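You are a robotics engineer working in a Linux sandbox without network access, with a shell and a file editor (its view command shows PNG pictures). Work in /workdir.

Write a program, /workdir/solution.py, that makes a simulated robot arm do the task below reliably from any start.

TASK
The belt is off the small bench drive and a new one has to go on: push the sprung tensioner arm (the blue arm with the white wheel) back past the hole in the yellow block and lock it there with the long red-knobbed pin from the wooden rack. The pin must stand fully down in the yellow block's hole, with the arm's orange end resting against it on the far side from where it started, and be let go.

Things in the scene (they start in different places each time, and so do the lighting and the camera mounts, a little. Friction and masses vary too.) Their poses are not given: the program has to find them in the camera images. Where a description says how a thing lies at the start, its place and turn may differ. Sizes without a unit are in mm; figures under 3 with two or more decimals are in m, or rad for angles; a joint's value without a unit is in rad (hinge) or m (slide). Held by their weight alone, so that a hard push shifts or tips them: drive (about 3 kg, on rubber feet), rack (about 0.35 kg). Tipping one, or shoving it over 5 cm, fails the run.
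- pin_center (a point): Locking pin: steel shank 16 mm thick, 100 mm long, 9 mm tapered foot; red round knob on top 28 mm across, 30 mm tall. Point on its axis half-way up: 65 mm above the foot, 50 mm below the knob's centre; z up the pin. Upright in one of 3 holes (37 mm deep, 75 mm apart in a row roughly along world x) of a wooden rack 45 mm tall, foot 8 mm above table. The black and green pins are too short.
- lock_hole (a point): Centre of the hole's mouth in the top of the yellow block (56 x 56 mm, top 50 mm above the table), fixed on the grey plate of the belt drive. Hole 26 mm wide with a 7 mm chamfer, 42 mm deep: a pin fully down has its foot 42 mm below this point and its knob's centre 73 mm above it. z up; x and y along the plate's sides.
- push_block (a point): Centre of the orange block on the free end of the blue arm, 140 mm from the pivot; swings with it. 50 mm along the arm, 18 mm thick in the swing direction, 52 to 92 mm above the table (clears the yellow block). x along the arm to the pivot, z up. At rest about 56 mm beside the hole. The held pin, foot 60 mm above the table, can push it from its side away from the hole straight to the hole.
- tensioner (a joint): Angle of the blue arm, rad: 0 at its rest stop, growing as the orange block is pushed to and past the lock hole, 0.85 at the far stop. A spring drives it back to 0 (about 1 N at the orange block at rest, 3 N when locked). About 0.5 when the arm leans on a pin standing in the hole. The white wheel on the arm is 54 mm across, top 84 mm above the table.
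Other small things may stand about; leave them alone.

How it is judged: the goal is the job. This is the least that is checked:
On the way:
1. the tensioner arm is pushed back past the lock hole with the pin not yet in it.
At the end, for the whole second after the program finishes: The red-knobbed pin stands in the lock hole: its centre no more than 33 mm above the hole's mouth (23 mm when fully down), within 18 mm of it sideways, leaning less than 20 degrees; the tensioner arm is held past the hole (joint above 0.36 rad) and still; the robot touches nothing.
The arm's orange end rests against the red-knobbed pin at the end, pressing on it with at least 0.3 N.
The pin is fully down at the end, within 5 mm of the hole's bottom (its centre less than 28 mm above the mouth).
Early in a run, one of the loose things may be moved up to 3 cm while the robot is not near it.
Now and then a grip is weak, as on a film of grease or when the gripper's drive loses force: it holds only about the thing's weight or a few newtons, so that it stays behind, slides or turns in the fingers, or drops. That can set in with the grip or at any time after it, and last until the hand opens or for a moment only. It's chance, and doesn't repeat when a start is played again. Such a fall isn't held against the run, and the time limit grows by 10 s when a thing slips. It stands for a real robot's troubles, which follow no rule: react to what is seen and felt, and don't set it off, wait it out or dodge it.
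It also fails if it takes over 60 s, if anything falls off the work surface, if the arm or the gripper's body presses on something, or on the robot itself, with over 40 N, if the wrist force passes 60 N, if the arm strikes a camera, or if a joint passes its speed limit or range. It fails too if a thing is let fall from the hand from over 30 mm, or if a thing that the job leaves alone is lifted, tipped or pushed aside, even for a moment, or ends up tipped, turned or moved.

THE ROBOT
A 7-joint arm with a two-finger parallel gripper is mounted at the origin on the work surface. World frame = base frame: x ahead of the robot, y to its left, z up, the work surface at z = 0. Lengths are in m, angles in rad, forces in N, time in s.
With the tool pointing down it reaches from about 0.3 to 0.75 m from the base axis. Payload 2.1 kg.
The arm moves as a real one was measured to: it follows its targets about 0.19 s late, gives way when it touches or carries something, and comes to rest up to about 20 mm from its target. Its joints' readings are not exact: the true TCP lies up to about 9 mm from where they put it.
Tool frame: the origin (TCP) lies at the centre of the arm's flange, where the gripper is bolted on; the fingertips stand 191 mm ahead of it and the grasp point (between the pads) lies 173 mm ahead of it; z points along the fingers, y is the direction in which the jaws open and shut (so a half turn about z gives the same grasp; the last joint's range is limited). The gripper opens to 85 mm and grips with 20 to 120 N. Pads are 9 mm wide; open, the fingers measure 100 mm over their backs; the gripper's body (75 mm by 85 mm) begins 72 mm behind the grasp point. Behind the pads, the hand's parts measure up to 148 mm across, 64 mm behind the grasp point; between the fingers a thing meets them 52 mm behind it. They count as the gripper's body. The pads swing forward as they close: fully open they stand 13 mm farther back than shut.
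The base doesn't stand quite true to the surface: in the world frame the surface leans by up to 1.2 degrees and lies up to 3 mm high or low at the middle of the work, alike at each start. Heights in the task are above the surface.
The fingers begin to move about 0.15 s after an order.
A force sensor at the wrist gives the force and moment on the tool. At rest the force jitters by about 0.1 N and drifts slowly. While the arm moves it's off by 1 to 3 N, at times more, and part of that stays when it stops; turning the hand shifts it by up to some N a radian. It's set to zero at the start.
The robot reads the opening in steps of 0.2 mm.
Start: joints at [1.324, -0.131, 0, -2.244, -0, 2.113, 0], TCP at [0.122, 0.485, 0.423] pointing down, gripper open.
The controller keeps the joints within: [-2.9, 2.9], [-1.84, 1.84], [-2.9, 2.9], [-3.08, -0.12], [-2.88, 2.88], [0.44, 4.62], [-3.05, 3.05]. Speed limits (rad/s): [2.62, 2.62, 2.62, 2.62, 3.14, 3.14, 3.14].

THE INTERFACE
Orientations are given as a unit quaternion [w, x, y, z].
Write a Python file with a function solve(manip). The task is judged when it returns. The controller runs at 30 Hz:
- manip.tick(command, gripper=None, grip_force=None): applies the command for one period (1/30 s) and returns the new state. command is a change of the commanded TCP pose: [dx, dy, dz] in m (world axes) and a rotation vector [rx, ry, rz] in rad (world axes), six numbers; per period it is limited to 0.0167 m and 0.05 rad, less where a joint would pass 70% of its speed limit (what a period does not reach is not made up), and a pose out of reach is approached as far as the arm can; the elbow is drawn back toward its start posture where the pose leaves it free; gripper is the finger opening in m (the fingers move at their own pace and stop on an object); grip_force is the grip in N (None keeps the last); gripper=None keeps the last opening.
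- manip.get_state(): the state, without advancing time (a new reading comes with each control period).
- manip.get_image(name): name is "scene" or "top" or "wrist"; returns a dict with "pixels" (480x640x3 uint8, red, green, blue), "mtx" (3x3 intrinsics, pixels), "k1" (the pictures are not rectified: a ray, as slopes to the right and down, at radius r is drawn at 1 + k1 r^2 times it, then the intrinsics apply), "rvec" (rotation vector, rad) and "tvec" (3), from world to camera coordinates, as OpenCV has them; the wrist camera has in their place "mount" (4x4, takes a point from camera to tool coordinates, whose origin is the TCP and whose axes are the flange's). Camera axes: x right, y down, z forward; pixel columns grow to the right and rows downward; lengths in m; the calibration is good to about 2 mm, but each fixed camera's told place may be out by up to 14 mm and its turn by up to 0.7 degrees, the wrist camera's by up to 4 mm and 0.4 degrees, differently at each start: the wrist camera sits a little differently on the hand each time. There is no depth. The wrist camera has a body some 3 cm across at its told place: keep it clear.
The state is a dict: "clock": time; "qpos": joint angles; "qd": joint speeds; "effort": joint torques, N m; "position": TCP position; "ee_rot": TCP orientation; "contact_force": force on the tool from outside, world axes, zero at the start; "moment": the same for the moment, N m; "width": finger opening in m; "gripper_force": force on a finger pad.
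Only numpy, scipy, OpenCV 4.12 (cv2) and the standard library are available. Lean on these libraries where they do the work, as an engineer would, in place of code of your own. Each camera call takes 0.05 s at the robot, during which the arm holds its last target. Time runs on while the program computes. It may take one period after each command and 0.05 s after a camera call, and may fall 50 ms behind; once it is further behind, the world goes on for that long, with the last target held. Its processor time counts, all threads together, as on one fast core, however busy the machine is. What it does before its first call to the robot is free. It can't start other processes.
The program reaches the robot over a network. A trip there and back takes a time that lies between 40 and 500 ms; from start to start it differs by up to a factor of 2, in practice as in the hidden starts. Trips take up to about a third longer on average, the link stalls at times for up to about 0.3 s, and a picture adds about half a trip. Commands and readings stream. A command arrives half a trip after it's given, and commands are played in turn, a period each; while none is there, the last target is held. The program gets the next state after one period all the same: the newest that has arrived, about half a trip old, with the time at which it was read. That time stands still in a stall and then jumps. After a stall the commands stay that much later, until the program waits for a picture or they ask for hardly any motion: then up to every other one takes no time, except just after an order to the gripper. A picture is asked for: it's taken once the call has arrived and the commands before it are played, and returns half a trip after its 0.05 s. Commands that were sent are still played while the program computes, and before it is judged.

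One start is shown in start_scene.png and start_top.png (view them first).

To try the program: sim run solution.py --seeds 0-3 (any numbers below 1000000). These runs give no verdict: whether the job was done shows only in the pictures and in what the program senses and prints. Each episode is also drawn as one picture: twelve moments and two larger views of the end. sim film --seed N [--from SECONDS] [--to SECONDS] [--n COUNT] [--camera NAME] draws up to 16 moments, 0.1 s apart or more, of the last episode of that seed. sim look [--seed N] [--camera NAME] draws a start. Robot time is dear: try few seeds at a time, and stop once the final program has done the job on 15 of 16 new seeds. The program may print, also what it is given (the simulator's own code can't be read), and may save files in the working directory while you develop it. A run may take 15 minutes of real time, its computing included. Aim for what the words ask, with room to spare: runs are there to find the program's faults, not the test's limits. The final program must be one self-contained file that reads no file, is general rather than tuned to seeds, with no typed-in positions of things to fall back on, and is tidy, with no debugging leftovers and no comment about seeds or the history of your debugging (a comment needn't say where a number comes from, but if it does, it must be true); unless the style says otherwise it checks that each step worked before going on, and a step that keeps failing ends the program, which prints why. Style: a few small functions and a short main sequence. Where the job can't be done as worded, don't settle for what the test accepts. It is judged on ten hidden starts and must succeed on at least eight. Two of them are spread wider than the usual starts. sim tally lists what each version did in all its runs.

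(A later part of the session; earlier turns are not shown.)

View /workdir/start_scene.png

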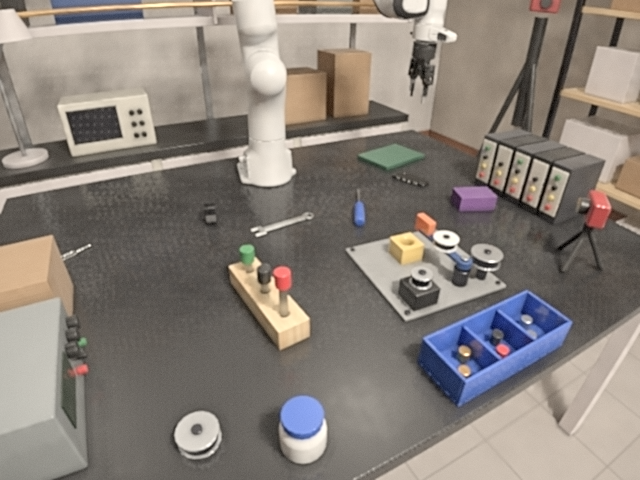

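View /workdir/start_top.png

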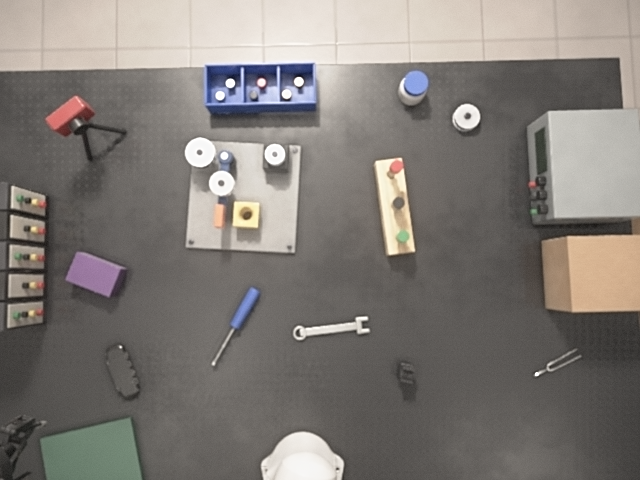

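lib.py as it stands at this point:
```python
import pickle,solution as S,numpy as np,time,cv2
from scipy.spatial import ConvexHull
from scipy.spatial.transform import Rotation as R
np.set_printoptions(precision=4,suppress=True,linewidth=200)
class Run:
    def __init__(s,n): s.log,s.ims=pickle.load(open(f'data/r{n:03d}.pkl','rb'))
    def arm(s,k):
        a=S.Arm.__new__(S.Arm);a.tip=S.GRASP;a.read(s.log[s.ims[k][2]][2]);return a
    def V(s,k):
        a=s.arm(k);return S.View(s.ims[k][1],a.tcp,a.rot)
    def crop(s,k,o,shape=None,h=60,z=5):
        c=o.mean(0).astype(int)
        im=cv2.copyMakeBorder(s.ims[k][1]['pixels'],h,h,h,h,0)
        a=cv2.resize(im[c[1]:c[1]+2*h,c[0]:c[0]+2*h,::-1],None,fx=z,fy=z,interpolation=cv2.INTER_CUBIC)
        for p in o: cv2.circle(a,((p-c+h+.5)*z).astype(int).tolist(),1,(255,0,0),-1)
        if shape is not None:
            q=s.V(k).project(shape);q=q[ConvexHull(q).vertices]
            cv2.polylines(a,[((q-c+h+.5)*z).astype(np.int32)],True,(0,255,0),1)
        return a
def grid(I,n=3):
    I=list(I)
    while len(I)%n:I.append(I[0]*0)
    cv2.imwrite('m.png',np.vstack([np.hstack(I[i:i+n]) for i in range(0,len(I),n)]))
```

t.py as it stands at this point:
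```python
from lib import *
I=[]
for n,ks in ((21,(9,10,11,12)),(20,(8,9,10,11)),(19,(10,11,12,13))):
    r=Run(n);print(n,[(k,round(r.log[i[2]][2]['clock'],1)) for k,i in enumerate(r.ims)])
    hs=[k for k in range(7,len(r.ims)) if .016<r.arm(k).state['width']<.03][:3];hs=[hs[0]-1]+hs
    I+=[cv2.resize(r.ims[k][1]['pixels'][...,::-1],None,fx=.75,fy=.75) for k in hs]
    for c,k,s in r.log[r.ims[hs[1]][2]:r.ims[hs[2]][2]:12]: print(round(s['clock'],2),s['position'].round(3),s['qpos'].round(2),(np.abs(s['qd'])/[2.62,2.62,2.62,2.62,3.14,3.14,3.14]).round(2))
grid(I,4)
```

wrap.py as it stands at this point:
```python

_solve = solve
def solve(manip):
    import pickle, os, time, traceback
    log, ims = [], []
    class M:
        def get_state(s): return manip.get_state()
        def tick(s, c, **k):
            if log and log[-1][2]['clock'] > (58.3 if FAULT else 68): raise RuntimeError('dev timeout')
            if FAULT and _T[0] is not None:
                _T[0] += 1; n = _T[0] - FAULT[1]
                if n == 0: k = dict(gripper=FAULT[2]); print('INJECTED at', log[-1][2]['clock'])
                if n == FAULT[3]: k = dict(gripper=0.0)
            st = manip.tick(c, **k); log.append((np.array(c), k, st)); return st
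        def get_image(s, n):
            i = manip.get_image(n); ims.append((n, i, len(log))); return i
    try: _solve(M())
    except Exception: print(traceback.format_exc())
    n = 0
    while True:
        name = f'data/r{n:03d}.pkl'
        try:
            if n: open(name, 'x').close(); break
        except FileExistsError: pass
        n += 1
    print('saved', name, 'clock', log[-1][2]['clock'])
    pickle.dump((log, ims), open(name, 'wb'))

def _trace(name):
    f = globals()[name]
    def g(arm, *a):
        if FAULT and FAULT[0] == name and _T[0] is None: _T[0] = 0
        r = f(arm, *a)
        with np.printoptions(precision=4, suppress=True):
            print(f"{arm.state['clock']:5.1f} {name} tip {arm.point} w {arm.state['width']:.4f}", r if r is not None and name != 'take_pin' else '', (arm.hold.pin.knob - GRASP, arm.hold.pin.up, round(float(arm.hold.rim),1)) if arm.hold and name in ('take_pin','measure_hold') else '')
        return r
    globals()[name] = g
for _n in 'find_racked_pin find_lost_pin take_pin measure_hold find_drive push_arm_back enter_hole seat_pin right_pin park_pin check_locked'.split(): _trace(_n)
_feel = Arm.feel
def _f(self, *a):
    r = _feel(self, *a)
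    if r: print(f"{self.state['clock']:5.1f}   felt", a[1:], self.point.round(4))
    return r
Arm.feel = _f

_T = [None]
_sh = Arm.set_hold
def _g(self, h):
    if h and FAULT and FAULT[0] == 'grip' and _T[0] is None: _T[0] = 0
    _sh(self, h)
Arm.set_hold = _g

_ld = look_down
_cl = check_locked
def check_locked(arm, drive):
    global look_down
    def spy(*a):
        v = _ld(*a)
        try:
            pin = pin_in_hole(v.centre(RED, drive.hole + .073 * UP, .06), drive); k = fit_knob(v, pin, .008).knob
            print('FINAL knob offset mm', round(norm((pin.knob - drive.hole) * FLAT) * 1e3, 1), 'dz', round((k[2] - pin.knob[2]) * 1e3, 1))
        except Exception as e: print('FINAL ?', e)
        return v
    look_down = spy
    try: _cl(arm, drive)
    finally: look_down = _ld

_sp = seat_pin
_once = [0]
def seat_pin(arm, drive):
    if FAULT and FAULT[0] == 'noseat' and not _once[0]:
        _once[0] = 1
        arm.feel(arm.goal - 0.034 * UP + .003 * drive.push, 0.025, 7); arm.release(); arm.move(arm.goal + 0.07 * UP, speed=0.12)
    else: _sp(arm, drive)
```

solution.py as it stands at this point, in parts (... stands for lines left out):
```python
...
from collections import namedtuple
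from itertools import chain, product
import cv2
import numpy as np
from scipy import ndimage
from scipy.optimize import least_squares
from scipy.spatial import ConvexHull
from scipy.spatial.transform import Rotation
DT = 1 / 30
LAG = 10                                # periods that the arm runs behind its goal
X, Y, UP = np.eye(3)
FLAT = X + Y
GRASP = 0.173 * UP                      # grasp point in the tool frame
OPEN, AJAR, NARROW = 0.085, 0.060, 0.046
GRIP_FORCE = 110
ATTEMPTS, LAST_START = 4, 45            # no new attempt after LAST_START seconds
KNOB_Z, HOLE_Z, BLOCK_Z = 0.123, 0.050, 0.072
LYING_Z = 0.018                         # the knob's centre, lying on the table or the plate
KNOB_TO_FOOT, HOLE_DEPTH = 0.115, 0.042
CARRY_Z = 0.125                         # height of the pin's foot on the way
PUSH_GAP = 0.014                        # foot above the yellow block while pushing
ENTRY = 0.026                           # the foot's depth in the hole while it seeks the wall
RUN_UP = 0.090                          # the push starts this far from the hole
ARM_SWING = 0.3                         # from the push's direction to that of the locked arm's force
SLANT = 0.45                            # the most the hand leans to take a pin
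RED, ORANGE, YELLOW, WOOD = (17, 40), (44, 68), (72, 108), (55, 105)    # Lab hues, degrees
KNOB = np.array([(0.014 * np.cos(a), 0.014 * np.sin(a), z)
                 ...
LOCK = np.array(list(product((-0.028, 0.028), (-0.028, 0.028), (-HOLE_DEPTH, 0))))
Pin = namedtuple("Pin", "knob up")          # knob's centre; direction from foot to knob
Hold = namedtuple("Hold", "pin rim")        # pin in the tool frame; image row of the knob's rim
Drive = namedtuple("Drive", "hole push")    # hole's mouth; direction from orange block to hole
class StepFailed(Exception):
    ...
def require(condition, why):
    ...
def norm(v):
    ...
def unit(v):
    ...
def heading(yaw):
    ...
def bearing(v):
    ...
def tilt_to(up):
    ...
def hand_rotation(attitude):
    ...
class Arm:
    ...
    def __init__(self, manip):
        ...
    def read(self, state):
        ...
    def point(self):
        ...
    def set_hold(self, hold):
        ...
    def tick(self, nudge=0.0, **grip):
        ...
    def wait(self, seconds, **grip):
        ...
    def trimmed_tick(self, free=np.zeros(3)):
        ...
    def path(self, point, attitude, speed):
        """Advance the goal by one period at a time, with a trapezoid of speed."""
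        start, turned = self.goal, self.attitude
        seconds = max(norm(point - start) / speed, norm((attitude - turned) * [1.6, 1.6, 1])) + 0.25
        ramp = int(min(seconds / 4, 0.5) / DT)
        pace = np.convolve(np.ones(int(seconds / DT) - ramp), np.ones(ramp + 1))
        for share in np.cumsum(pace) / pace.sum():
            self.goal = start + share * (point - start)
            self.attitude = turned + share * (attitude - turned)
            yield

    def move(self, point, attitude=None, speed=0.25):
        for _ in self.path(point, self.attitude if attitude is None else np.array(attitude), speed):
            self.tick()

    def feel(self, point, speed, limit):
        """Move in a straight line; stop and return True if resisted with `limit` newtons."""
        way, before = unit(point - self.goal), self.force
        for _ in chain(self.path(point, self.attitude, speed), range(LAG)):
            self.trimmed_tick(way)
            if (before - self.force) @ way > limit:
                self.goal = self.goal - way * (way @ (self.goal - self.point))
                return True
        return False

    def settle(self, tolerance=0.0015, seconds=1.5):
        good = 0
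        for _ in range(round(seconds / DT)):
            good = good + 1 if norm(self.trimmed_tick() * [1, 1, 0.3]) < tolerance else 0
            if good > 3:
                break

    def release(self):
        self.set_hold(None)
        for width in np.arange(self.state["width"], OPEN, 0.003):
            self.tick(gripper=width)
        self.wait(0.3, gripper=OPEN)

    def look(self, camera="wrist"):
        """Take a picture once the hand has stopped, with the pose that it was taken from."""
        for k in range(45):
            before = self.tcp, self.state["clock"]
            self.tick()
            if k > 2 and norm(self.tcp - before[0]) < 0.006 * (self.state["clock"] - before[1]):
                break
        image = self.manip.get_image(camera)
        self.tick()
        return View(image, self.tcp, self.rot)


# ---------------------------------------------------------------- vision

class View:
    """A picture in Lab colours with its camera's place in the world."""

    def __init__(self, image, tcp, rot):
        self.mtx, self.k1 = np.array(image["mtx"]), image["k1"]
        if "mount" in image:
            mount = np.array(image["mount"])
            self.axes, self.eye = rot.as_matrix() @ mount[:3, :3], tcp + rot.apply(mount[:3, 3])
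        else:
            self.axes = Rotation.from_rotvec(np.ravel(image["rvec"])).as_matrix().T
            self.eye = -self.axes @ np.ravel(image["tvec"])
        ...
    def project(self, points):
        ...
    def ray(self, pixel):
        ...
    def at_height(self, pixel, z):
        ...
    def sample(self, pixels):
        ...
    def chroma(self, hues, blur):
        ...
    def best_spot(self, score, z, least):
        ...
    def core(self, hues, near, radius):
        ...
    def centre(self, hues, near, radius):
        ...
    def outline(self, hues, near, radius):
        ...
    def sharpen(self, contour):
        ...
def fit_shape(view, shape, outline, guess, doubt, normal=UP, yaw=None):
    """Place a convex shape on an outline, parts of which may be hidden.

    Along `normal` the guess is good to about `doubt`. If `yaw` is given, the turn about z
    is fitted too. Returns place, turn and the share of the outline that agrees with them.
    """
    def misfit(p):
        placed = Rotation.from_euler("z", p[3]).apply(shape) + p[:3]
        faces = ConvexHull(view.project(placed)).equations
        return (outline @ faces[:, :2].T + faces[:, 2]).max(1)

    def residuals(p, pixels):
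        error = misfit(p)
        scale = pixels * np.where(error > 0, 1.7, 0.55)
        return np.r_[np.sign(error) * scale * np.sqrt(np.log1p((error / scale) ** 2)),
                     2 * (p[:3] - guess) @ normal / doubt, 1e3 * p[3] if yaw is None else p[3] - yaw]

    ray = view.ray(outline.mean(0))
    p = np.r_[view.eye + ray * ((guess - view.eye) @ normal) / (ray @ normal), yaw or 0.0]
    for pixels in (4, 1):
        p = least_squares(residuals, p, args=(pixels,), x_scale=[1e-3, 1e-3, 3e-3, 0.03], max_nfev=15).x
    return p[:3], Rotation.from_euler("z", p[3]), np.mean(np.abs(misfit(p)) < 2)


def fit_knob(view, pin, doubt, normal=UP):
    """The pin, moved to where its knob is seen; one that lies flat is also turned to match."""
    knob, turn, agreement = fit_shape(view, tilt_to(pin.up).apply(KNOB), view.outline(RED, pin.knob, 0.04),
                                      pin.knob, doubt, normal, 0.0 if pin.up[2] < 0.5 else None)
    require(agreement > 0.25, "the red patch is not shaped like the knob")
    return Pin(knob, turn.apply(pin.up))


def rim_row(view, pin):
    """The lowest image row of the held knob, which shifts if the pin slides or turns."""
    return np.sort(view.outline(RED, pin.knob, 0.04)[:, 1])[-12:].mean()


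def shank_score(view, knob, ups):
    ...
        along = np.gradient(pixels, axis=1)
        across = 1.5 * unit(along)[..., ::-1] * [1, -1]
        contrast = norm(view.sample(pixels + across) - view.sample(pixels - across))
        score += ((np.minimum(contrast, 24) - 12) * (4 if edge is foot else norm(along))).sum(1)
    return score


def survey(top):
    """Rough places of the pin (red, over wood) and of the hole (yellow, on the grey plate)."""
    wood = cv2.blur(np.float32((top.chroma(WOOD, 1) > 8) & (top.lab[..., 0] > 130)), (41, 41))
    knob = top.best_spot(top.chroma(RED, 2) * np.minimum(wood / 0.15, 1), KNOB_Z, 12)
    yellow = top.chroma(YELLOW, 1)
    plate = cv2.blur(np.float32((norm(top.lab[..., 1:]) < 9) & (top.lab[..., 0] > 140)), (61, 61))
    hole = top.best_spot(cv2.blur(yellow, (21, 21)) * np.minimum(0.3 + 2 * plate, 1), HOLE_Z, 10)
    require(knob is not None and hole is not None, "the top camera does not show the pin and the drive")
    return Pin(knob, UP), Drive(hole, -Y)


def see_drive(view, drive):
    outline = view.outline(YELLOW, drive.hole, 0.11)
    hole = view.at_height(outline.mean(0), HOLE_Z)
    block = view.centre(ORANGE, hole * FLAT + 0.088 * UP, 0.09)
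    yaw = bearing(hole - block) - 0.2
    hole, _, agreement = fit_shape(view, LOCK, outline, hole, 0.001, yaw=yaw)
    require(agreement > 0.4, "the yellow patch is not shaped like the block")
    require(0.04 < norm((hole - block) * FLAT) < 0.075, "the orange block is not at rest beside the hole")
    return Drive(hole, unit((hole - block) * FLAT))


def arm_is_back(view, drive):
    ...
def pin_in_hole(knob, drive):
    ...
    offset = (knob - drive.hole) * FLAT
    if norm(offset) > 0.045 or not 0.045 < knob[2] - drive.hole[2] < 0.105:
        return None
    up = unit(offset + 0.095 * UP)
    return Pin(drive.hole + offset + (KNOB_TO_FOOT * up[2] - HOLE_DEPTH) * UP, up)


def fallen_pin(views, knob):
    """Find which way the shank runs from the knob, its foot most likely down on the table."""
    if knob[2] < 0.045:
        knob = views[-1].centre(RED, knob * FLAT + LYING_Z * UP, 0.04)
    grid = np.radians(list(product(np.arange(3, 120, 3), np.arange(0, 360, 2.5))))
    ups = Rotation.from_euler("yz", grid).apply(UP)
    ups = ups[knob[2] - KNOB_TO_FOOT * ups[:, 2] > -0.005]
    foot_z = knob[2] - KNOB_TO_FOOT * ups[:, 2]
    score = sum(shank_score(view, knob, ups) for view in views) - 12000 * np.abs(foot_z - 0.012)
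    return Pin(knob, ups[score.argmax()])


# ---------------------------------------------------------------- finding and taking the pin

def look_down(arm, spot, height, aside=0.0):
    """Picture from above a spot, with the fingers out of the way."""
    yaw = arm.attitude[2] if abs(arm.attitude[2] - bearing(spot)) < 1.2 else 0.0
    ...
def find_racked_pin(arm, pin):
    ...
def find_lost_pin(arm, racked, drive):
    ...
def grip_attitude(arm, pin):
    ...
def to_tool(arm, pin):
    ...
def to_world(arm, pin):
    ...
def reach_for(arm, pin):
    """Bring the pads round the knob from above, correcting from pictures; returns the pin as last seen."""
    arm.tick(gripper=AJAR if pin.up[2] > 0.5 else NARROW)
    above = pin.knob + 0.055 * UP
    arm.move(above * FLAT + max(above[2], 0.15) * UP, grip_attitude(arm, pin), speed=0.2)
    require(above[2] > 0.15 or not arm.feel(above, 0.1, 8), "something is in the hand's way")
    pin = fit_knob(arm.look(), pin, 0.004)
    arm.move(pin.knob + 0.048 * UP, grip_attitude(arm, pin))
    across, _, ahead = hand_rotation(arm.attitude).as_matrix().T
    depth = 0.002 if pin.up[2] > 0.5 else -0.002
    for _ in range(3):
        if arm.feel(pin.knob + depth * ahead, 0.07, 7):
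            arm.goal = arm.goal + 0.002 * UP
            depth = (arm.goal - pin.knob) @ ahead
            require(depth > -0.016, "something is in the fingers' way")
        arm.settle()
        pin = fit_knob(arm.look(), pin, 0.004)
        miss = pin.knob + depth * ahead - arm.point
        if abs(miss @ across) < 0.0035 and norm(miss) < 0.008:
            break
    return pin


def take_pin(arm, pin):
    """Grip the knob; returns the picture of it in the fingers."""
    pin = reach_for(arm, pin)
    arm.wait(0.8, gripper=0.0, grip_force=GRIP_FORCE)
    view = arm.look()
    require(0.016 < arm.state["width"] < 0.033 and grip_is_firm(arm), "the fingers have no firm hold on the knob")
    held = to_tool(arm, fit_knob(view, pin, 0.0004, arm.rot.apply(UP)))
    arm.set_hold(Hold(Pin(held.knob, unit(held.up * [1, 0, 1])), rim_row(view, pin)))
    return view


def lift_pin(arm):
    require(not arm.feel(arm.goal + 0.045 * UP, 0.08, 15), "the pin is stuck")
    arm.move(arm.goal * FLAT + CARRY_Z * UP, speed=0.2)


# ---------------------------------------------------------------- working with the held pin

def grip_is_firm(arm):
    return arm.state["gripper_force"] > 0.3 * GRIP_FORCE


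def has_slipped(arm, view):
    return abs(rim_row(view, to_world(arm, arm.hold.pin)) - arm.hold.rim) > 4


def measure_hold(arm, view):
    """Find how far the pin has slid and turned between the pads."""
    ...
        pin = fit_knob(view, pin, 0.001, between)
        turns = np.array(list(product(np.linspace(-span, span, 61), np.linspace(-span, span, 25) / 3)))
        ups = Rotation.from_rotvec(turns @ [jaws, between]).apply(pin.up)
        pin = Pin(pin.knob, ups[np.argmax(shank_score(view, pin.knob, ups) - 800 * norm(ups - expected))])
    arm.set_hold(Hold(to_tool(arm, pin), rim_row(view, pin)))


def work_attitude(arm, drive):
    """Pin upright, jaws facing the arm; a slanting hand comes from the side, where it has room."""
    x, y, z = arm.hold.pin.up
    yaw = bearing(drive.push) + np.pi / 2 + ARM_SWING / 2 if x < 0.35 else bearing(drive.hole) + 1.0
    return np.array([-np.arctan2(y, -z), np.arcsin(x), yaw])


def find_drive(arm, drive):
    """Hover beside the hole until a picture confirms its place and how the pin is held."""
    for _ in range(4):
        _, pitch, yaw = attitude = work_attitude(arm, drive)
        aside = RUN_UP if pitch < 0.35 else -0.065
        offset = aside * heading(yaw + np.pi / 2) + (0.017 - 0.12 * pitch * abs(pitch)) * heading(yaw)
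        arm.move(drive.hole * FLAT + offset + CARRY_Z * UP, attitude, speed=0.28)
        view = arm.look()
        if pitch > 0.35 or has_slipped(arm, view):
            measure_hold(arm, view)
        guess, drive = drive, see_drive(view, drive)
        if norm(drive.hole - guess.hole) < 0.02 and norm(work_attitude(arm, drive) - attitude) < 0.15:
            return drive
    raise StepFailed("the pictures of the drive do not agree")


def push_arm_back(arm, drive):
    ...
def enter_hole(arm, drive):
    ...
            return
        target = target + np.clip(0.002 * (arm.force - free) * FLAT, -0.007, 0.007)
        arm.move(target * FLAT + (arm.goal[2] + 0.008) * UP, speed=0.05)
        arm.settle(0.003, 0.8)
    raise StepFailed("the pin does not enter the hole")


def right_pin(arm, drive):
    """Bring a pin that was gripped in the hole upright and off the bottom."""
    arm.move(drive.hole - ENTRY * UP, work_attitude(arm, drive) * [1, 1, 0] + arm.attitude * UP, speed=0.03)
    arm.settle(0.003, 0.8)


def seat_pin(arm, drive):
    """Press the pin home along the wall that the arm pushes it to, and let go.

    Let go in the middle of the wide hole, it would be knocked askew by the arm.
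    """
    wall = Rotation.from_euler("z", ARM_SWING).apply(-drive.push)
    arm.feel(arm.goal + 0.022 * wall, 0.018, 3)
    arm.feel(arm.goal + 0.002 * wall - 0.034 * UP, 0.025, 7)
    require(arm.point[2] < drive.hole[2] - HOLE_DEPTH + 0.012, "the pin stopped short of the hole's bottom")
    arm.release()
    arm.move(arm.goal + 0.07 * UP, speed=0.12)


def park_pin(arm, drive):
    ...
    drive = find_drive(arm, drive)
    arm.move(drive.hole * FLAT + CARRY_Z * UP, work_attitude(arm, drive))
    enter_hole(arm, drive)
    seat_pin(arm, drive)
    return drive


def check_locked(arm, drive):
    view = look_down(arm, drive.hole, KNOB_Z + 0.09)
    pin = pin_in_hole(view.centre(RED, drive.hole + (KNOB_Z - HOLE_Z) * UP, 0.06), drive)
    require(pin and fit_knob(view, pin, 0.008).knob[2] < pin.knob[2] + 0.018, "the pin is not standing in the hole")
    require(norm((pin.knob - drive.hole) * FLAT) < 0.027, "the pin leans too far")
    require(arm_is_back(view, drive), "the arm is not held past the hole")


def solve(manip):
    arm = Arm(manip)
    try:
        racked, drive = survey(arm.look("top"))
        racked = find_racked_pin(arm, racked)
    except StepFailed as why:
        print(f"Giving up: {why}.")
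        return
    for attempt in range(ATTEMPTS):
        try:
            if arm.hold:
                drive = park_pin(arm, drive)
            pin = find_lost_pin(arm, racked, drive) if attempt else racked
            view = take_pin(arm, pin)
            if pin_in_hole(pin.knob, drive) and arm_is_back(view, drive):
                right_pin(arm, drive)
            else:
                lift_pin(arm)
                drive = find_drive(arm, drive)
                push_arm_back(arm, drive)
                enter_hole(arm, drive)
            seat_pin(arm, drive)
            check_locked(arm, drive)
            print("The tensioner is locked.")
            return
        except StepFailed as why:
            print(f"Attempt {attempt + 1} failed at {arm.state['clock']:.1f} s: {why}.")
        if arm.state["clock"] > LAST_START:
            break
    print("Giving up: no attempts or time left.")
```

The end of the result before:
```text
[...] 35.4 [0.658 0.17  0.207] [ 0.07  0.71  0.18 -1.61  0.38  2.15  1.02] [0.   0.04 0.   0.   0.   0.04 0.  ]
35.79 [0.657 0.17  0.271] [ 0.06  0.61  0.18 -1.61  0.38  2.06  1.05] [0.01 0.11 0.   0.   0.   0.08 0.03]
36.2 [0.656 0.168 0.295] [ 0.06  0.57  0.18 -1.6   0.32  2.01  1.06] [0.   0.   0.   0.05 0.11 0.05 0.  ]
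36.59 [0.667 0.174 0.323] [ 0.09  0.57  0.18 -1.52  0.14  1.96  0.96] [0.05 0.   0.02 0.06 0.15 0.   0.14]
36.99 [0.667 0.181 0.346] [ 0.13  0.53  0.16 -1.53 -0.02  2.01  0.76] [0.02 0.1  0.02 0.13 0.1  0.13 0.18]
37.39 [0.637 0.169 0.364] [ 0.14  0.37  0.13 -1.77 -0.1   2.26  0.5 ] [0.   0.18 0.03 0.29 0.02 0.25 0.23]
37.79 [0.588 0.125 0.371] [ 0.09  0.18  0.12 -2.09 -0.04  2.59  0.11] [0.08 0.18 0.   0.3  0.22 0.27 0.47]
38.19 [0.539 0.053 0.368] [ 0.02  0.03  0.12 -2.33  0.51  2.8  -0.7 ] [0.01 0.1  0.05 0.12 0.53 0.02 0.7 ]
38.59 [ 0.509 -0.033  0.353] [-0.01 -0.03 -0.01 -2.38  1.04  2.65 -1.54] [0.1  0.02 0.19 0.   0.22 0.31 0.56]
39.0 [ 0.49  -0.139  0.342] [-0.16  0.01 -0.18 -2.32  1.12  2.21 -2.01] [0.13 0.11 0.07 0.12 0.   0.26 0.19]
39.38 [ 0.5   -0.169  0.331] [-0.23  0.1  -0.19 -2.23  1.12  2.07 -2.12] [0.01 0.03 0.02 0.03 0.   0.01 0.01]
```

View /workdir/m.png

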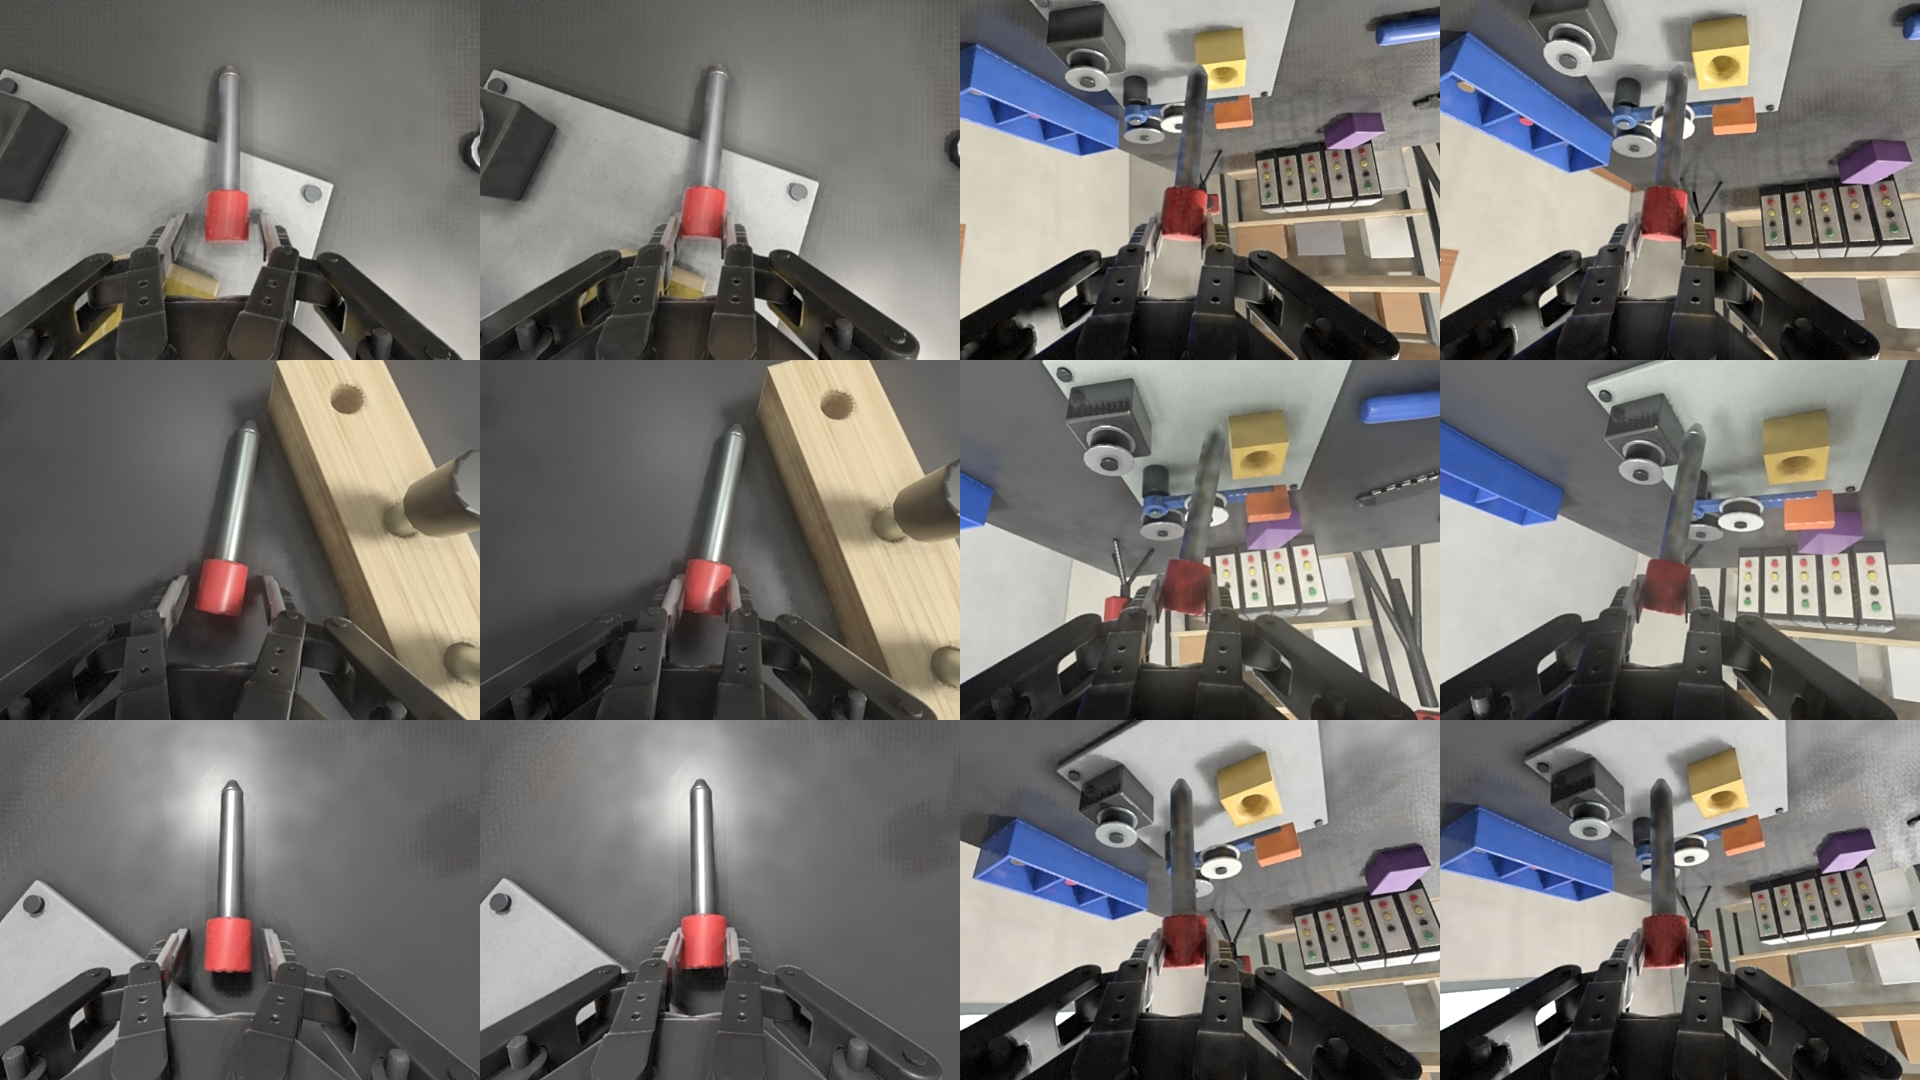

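```bash
cd /workdir; python3 - <<'E'
s=open('solution.py').read()
def rep(a,b):
    global s
    assert a in s,a
    s=s.replace(a,b)
def cut(a,b,new):
    global s
    i=s.index(a);j=s.index(b,i) if b else len(s)
    s=s[:i]+new+s[j:]
rep("[1.6, 1.6, 1]","[1.3, 1.3, 0.9]")
cut("    def move(self","    def feel",'''    def move(self, point, attitude=None, speed=0.25):
        """A wide turn is made with the fingers down: slanting, it would cross the wrist's singularity."""
        attitude = self.attitude if attitude is None else np.array(attitude)
        if abs(attitude[2] - self.attitude[2]) > 0.6:
            if abs(self.attitude[1]) > 0.35:
                self.move(self.goal, self.attitude * UP)
            if abs(attitude[1]) > 0.35:
                self.move(point, attitude * UP, speed)
        for _ in self.path(point, attitude, speed):
            self.tick()

''')
cut("    def release","# ----",'''    def release(self):
        self.set_hold(None)
        for width in np.linspace(0, 0.03, 10) + self.state["width"]:
            self.tick(gripper=min(width, OPEN))
        self.wait(0.4, gripper=OPEN)

    def come_to_rest(self):
        for k in range(45):
            tcp, clock = self.tcp, self.state["clock"]
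            self.tick()
            if k > 2 and norm(self.tcp - tcp) < 0.006 * (self.state["clock"] - clock):
                break

    def look(self, camera="wrist"):
        """Take a picture at rest, first making up any motion that the controller has cut short."""
        self.come_to_rest()
        if norm(self.goal - self.point) > 0.025 or (hand_rotation(self.attitude) * self.rot.inv()).magnitude() > 0.1:
            self.sent, self.sent_rot = self.tcp, self.rot
            self.wait(LAG * DT)
            self.come_to_rest()
        image = self.manip.get_image(camera)
        self.tick()
        return View(image, self.tcp, self.rot)


''')
rep("Returns place, turn and the share of the outline that agrees with them.","Returns the place and the share of the outline that agrees with it.")
rep('return p[:3], Rotation.from_euler("z", p[3]), np.mean','return p[:3], np.mean')
rep("hole, _, agreement = fit_shape","hole, agreement = fit_shape")
cut("def fit_knob","def rim_row",'''def fit_knob(view, pin, doubt, normal=UP):
    """The pin, moved to where its knob is seen."""
    outline = view.outline(RED, pin.knob, 0.04)
    knob, agreement = fit_shape(view, tilt_to(pin.up).apply(KNOB), outline, pin.knob, doubt, normal)
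    require(agreement > 0.25, "the red patch is not shaped like the knob")
    return Pin(knob, pin.up)


''')
rep("def survey(",'''def fit_shank(view, pin, turns):
    """The pin, turned about its knob by whichever of the rotation vectors fits the picture best."""
    ups = Rotation.from_rotvec(turns).apply(pin.up)
    return Pin(pin.knob, ups[np.argmax(shank_score(view, pin.knob, ups) - 800 * norm(turns))])


def fit_pin(view, pin, doubt, normal=UP):
    """Refine where a pin is and, if it is not standing, which way it points."""
    pin = fit_knob(view, pin, doubt, normal)
    if pin.up[2] > 0.5:
        return pin
    return fit_knob(view, fit_shank(view, pin, np.linspace(-0.25, 0.25, 51)[:, None] * UP), doubt, normal)


def survey(''')
rep("hole * FLAT + 0.088 * UP, 0.09)","hole * FLAT + BLOCK_Z * UP, 0.09)")
rep("0.04 < norm((hole - block) * FLAT) < 0.075","0.035 < norm((hole - block) * FLAT) < 0.085")
cut("def fallen_pin","# -----",'''def fallen_pin(views, knob):
    """Find which way the shank runs from the knob. A low knob means a pin lying flat."""
    slants = [87]
    if knob[2] < 0.045:
        knob = views[-1].centre(RED, knob * FLAT + LYING_Z * UP, 0.04)
    else:
        slants = [s for s in range(3, 91, 3) if knob[2] - KNOB_TO_FOOT * np.cos(np.radians(s)) > -0.01]
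    ups = Rotation.from_euler("yz", list(product(slants, np.arange(0, 360, 2))), degrees=True).apply(UP)
    return Pin(knob, ups[np.argmax(sum(shank_score(view, knob, ups) for view in views))])


''')
rep("pin = fit_knob(arm.look(), pin, 0.004)\n    arm.move","pin = fit_pin(arm.look(), pin, 0.004)\n    arm.move")
rep("pin = fit_knob(arm.look(), pin, 0.004)\n        miss","pin = fit_pin(arm.look(), pin, 0.004)\n        miss")
rep('''    held = to_tool(arm, fit_knob(view, pin, 0.0004, arm.rot.apply(UP)))
    arm.set_hold(Hold(Pin(held.knob, unit(held.up * [1, 0, 1])), rim_row(view, pin)))
''','''    held = to_tool(arm, fit_pin(view, pin, 0.0004, arm.rot.apply(UP)))
    if pin.up[2] > 0.5:     # the pads square up a knob that lies along them
        held = Pin(held.knob, unit(held.up * [1, 0, 1]))
    arm.set_hold(Hold(held, rim_row(view, pin)))
''')
cut("def has_slipped","def work_attitude",'''def held_aslant(arm):
    return arm.hold.pin.up[0] > 0.35


def has_slipped(arm, view):
    return abs(rim_row(view, to_world(arm, arm.hold.pin)) - arm.hold.rim) > (8 if held_aslant(arm) else 4)


def measure_hold(arm, view):
    """Find how far the pin has slid and turned between the pads."""
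    pin, jaws = to_world(arm, arm.hold.pin), arm.rot.apply(Y)
    for span in (0.5, 0.1):
        across = unit(np.cross(jaws, pin.up))
        turns = np.array(list(product(np.linspace(-span, span, 61), np.linspace(-span, span, 25) / 3)))
        pin = fit_shank(view, fit_knob(view, pin, 0.001, across), turns @ [jaws, across])
    arm.set_hold(Hold(to_tool(arm, pin), rim_row(view, pin)))


''')
rep("yaw = bearing(drive.push) + np.pi / 2 + ARM_SWING / 2 if x < 0.35 else bearing(drive.hole) + 1.0","yaw = bearing(drive.hole) + 1.0 if held_aslant(arm) else bearing(drive.push) + np.pi / 2 + ARM_SWING / 2")
rep("aside = RUN_UP if pitch < 0.35 else -0.065","aside = -0.075 if held_aslant(arm) else RUN_UP")
rep("if pitch > 0.35 or has_slipped","if has_slipped")
cut("def seat_pin","def check_locked",'''def meet_wall(arm, drive):
    """Set the pin against the wall that the arm pushes it to; let go mid-hole, it is knocked askew."""
    wall = Rotation.from_euler("z", ARM_SWING).apply(-drive.push)
    arm.feel(arm.goal + 0.022 * wall, 0.018, 3)
    arm.goal = arm.goal + 0.002 * wall


def press_home(arm, drive):
    """Lower the pin to the hole's bottom and let go."""
    arm.feel(arm.goal - 0.034 * UP, 0.025, 7)
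    require(arm.point[2] < drive.hole[2] - HOLE_DEPTH + 0.012, "the pin stopped short of the hole's bottom")
    arm.release()
    arm.move(arm.goal + 0.07 * UP, speed=0.12)


def back_off(arm, drive):
    """Bring the held pin up clear of the drive, letting the arm swing back gently."""
    if arm.goal[2] < drive.hole[2] + 0.055 and norm((arm.goal - drive.hole) * FLAT) < 0.11:
        arm.move(arm.goal * FLAT + (drive.hole[2] + PUSH_GAP + 0.005) * UP, speed=0.1)
        arm.feel(arm.goal * UP + (drive.hole - RUN_UP * drive.push) * FLAT, 0.12, 12)
    arm.move(arm.goal * FLAT + CARRY_Z * UP)


def park_pin(arm, drive):
    """Stand the pin in the hole without the arm, so that it can be gripped anew."""
    drive = find_drive(arm, drive)
    arm.move(drive.hole * FLAT + CARRY_Z * UP, work_attitude(arm, drive))
    enter_hole(arm, drive)
    press_home(arm, drive)
    return drive


''')
rep('''def right_pin(arm, drive):
    """Bring a pin that was gripped in the hole upright and off the bottom."""
    arm.move(drive.hole - ENTRY * UP, work_attitude(arm, drive) * [1, 1, 0] + arm.attitude * UP, speed=0.03)
    arm.settle(0.003, 0.8)
''','''def fetch_pin(arm, pin, drive):
    """Take the pin and lift it clear; one that already holds the arm is only brought upright."""
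    view = take_pin(arm, pin)
    if pin_in_hole(pin.knob, drive) and arm_is_back(view, drive):
        arm.move(drive.hole - ENTRY * UP, work_attitude(arm, drive) * FLAT + arm.attitude * UP, speed=0.03)
        arm.settle(0.003, 0.8)
    else:
        require(not arm.feel(arm.goal + 0.045 * UP, 0.08, 15), "the pin is stuck")
        arm.move(arm.goal * FLAT + CARRY_Z * UP, speed=0.2)
''')
cut("def lift_pin","# -----","")
cut("            if arm.hold:\n                drive = park","            check_locked",'''            if arm.hold:
                back_off(arm, drive)
                if attempt > 1 or not grip_is_firm(arm):
                    drive = park_pin(arm, drive)
            if not arm.hold:
                fetch_pin(arm, find_lost_pin(arm, racked, drive) if attempt else racked, drive)
            if arm.goal[2] > drive.hole[2]:
                drive = find_drive(arm, drive)
                push_arm_back(arm, drive)
                enter_hole(arm, drive)
            meet_wall(arm, drive)
            press_home(arm, drive)
''')
open('solution.py','w').write(s)
w=open('wrap.py').read()
w=w.replace("seat_pin right_pin","meet_wall press_home back_off")
w=w[:w.index("_sp = seat_pin")].replace("FAULT = None","")
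open('wrap.py','w').write(w)
E
cat > t.py <<'E'
from lib import *
I=[]
def draw(r,k,pin):
    v=r.V(k);im=r.ims[k][1]['pixels'][...,::-1].copy();T=S.tilt_to(pin.up)
    sh=np.array([(rr*np.cos(a),rr*np.sin(a),z) for a in np.arange(32)*np.pi/16 for rr,z in((.008,-.015),(.008,-.106),(.004,-.115))])
    im=cv2.resize(im,None,fx=2,fy=2)
    for x in (S.KNOB,sh):
        q=v.project(T.apply(x)+pin.knob)*2+.5;cv2.polylines(im,[q[ConvexHull(q).vertices].astype(np.int32)],True,(0,255,0),1)
    I.append(im[100:720,440:800])
for n,k,g in ((21,8,(.5394,.0131)),(20,7,(.39,-.1247)),(19,9,(.6287,.2337)),(11,10,(.4134,.2611))):
    r=Run(n);pin=S.fallen_pin([r.V(k-2),r.V(k-1)],np.r_[g,.018]);print(pin)
    while r.arm(k).state['width']>.03:
        pin=S.fit_pin(r.V(k),pin,.004);print(k,pin);kk=k;k+=1
    draw(r,kk,pin)
    pin=S.fit_pin(r.V(k),pin,.0004,r.arm(k).rot.apply(S.UP));h=S.to_tool(r.arm(k),pin);print('held',h);draw(r,k,pin);draw(r,k+1,S.to_world(r.arm(k+1),h))
    p,d=S.survey(r.V(0))
    for j in (k+1,k+2):
        try: print(S.see_drive(r.V(j),d))
        except S.StepFailed as e: print(e)
grid(I,6)
E
python3 t.py
```

View /workdir/m.png

```text
Pin(knob=array([0.5394, 0.0131, 0.018 ]), up=array([-0.1044,  0.9932,  0.0523]))
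8 Pin(knob=array([0.542 , 0.0246, 0.0171]), up=array([-0.1143,  0.9921,  0.0523]))
9 Pin(knob=array([0.5431, 0.024 , 0.0182]), up=array([-0.0745,  0.9958,  0.0523]))
10 Pin(knob=array([0.5433, 0.0238, 0.0177]), up=array([-0.0745,  0.9958,  0.0523]))
held Pin(knob=array([-0.0007,  0.003 ,  0.1908]), up=array([ 0.8696,  0.1044, -0.4826]))
Drive(hole=array([0.5756, 0.0834, 0.0527]), push=array([-0.0761, -0.9971, -0.    ]))
Drive(hole=array([0.578 , 0.0811, 0.0531]), push=array([-0.0626, -0.998 , -0.    ]))
Pin(knob=array([ 0.39  , -0.1247,  0.018 ]), up=array([-0.9768,  0.2076,  0.0523]))
7 Pin(knob=array([ 0.3849, -0.1159,  0.0174]), up=array([-0.9747,  0.2174,  0.0523]))
8 Pin(knob=array([ 0.3845, -0.1139,  0.0164]), up=array([-0.9747,  0.2174,  0.0523]))
held Pin(knob=array([0.0028, 0.0005, 0.1761]), up=array([ 0.8631,  0.1426, -0.4846]))
Drive(hole=array([0.4532, 0.1941, 0.0549]), push=array([ 0.1064, -0.9943, -0.    ]))
Drive(hole=array([0.4524, 0.1928, 0.0555]), push=array([ 0.0802, -0.9968, -0.    ]))
Pin(knob=array([0.6287, 0.2337, 0.018 ]), up=array([ 0.4993, -0.8648,  0.0523]))
9 Pin(knob=array([0.6223, 0.2386, 0.0254]), up=array([ 0.4819, -0.8747,  0.0523]))
10 Pin(knob=array([0.6215, 0.2389, 0.0239]), up=array([ 0.4731, -0.8794,  0.0523]))
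held Pin(knob=array([-0.0009,  0.0023,  0.1756]), up=array([ 0.8754, -0.0186, -0.483 ]))
Drive(hole=array([0.548 , 0.0619, 0.0503]), push=array([ 0.1113, -0.9938, -0.    ]))
Drive(hole=array([0.5459, 0.0597, 0.0501]), push=array([ 0.1047, -0.9945, -0.    ]))
Pin(knob=array([0.4134, 0.2611, 0.018 ]), up=array([-0.9932,  0.1044,  0.0523]))
10 Pin(knob=array([0.4028, 0.2666, 0.0164]), up=array([-0.9896,  0.1341,  0.0523]))
11 Pin(knob=array([0.4029, 0.266 , 0.017 ]), up=array([-0.9896,  0.1341,  0.0523]))
held Pin(knob=array([ 0.0034, -0.0003,  0.1796]), up=array([ 0.7292, -0.0348, -0.6835]))
Drive(hole=array([0.5028, 0.1961, 0.0529]), push=array([-0.191 , -0.9816, -0.    ]))
the yellow patch is not shaped like the block
```

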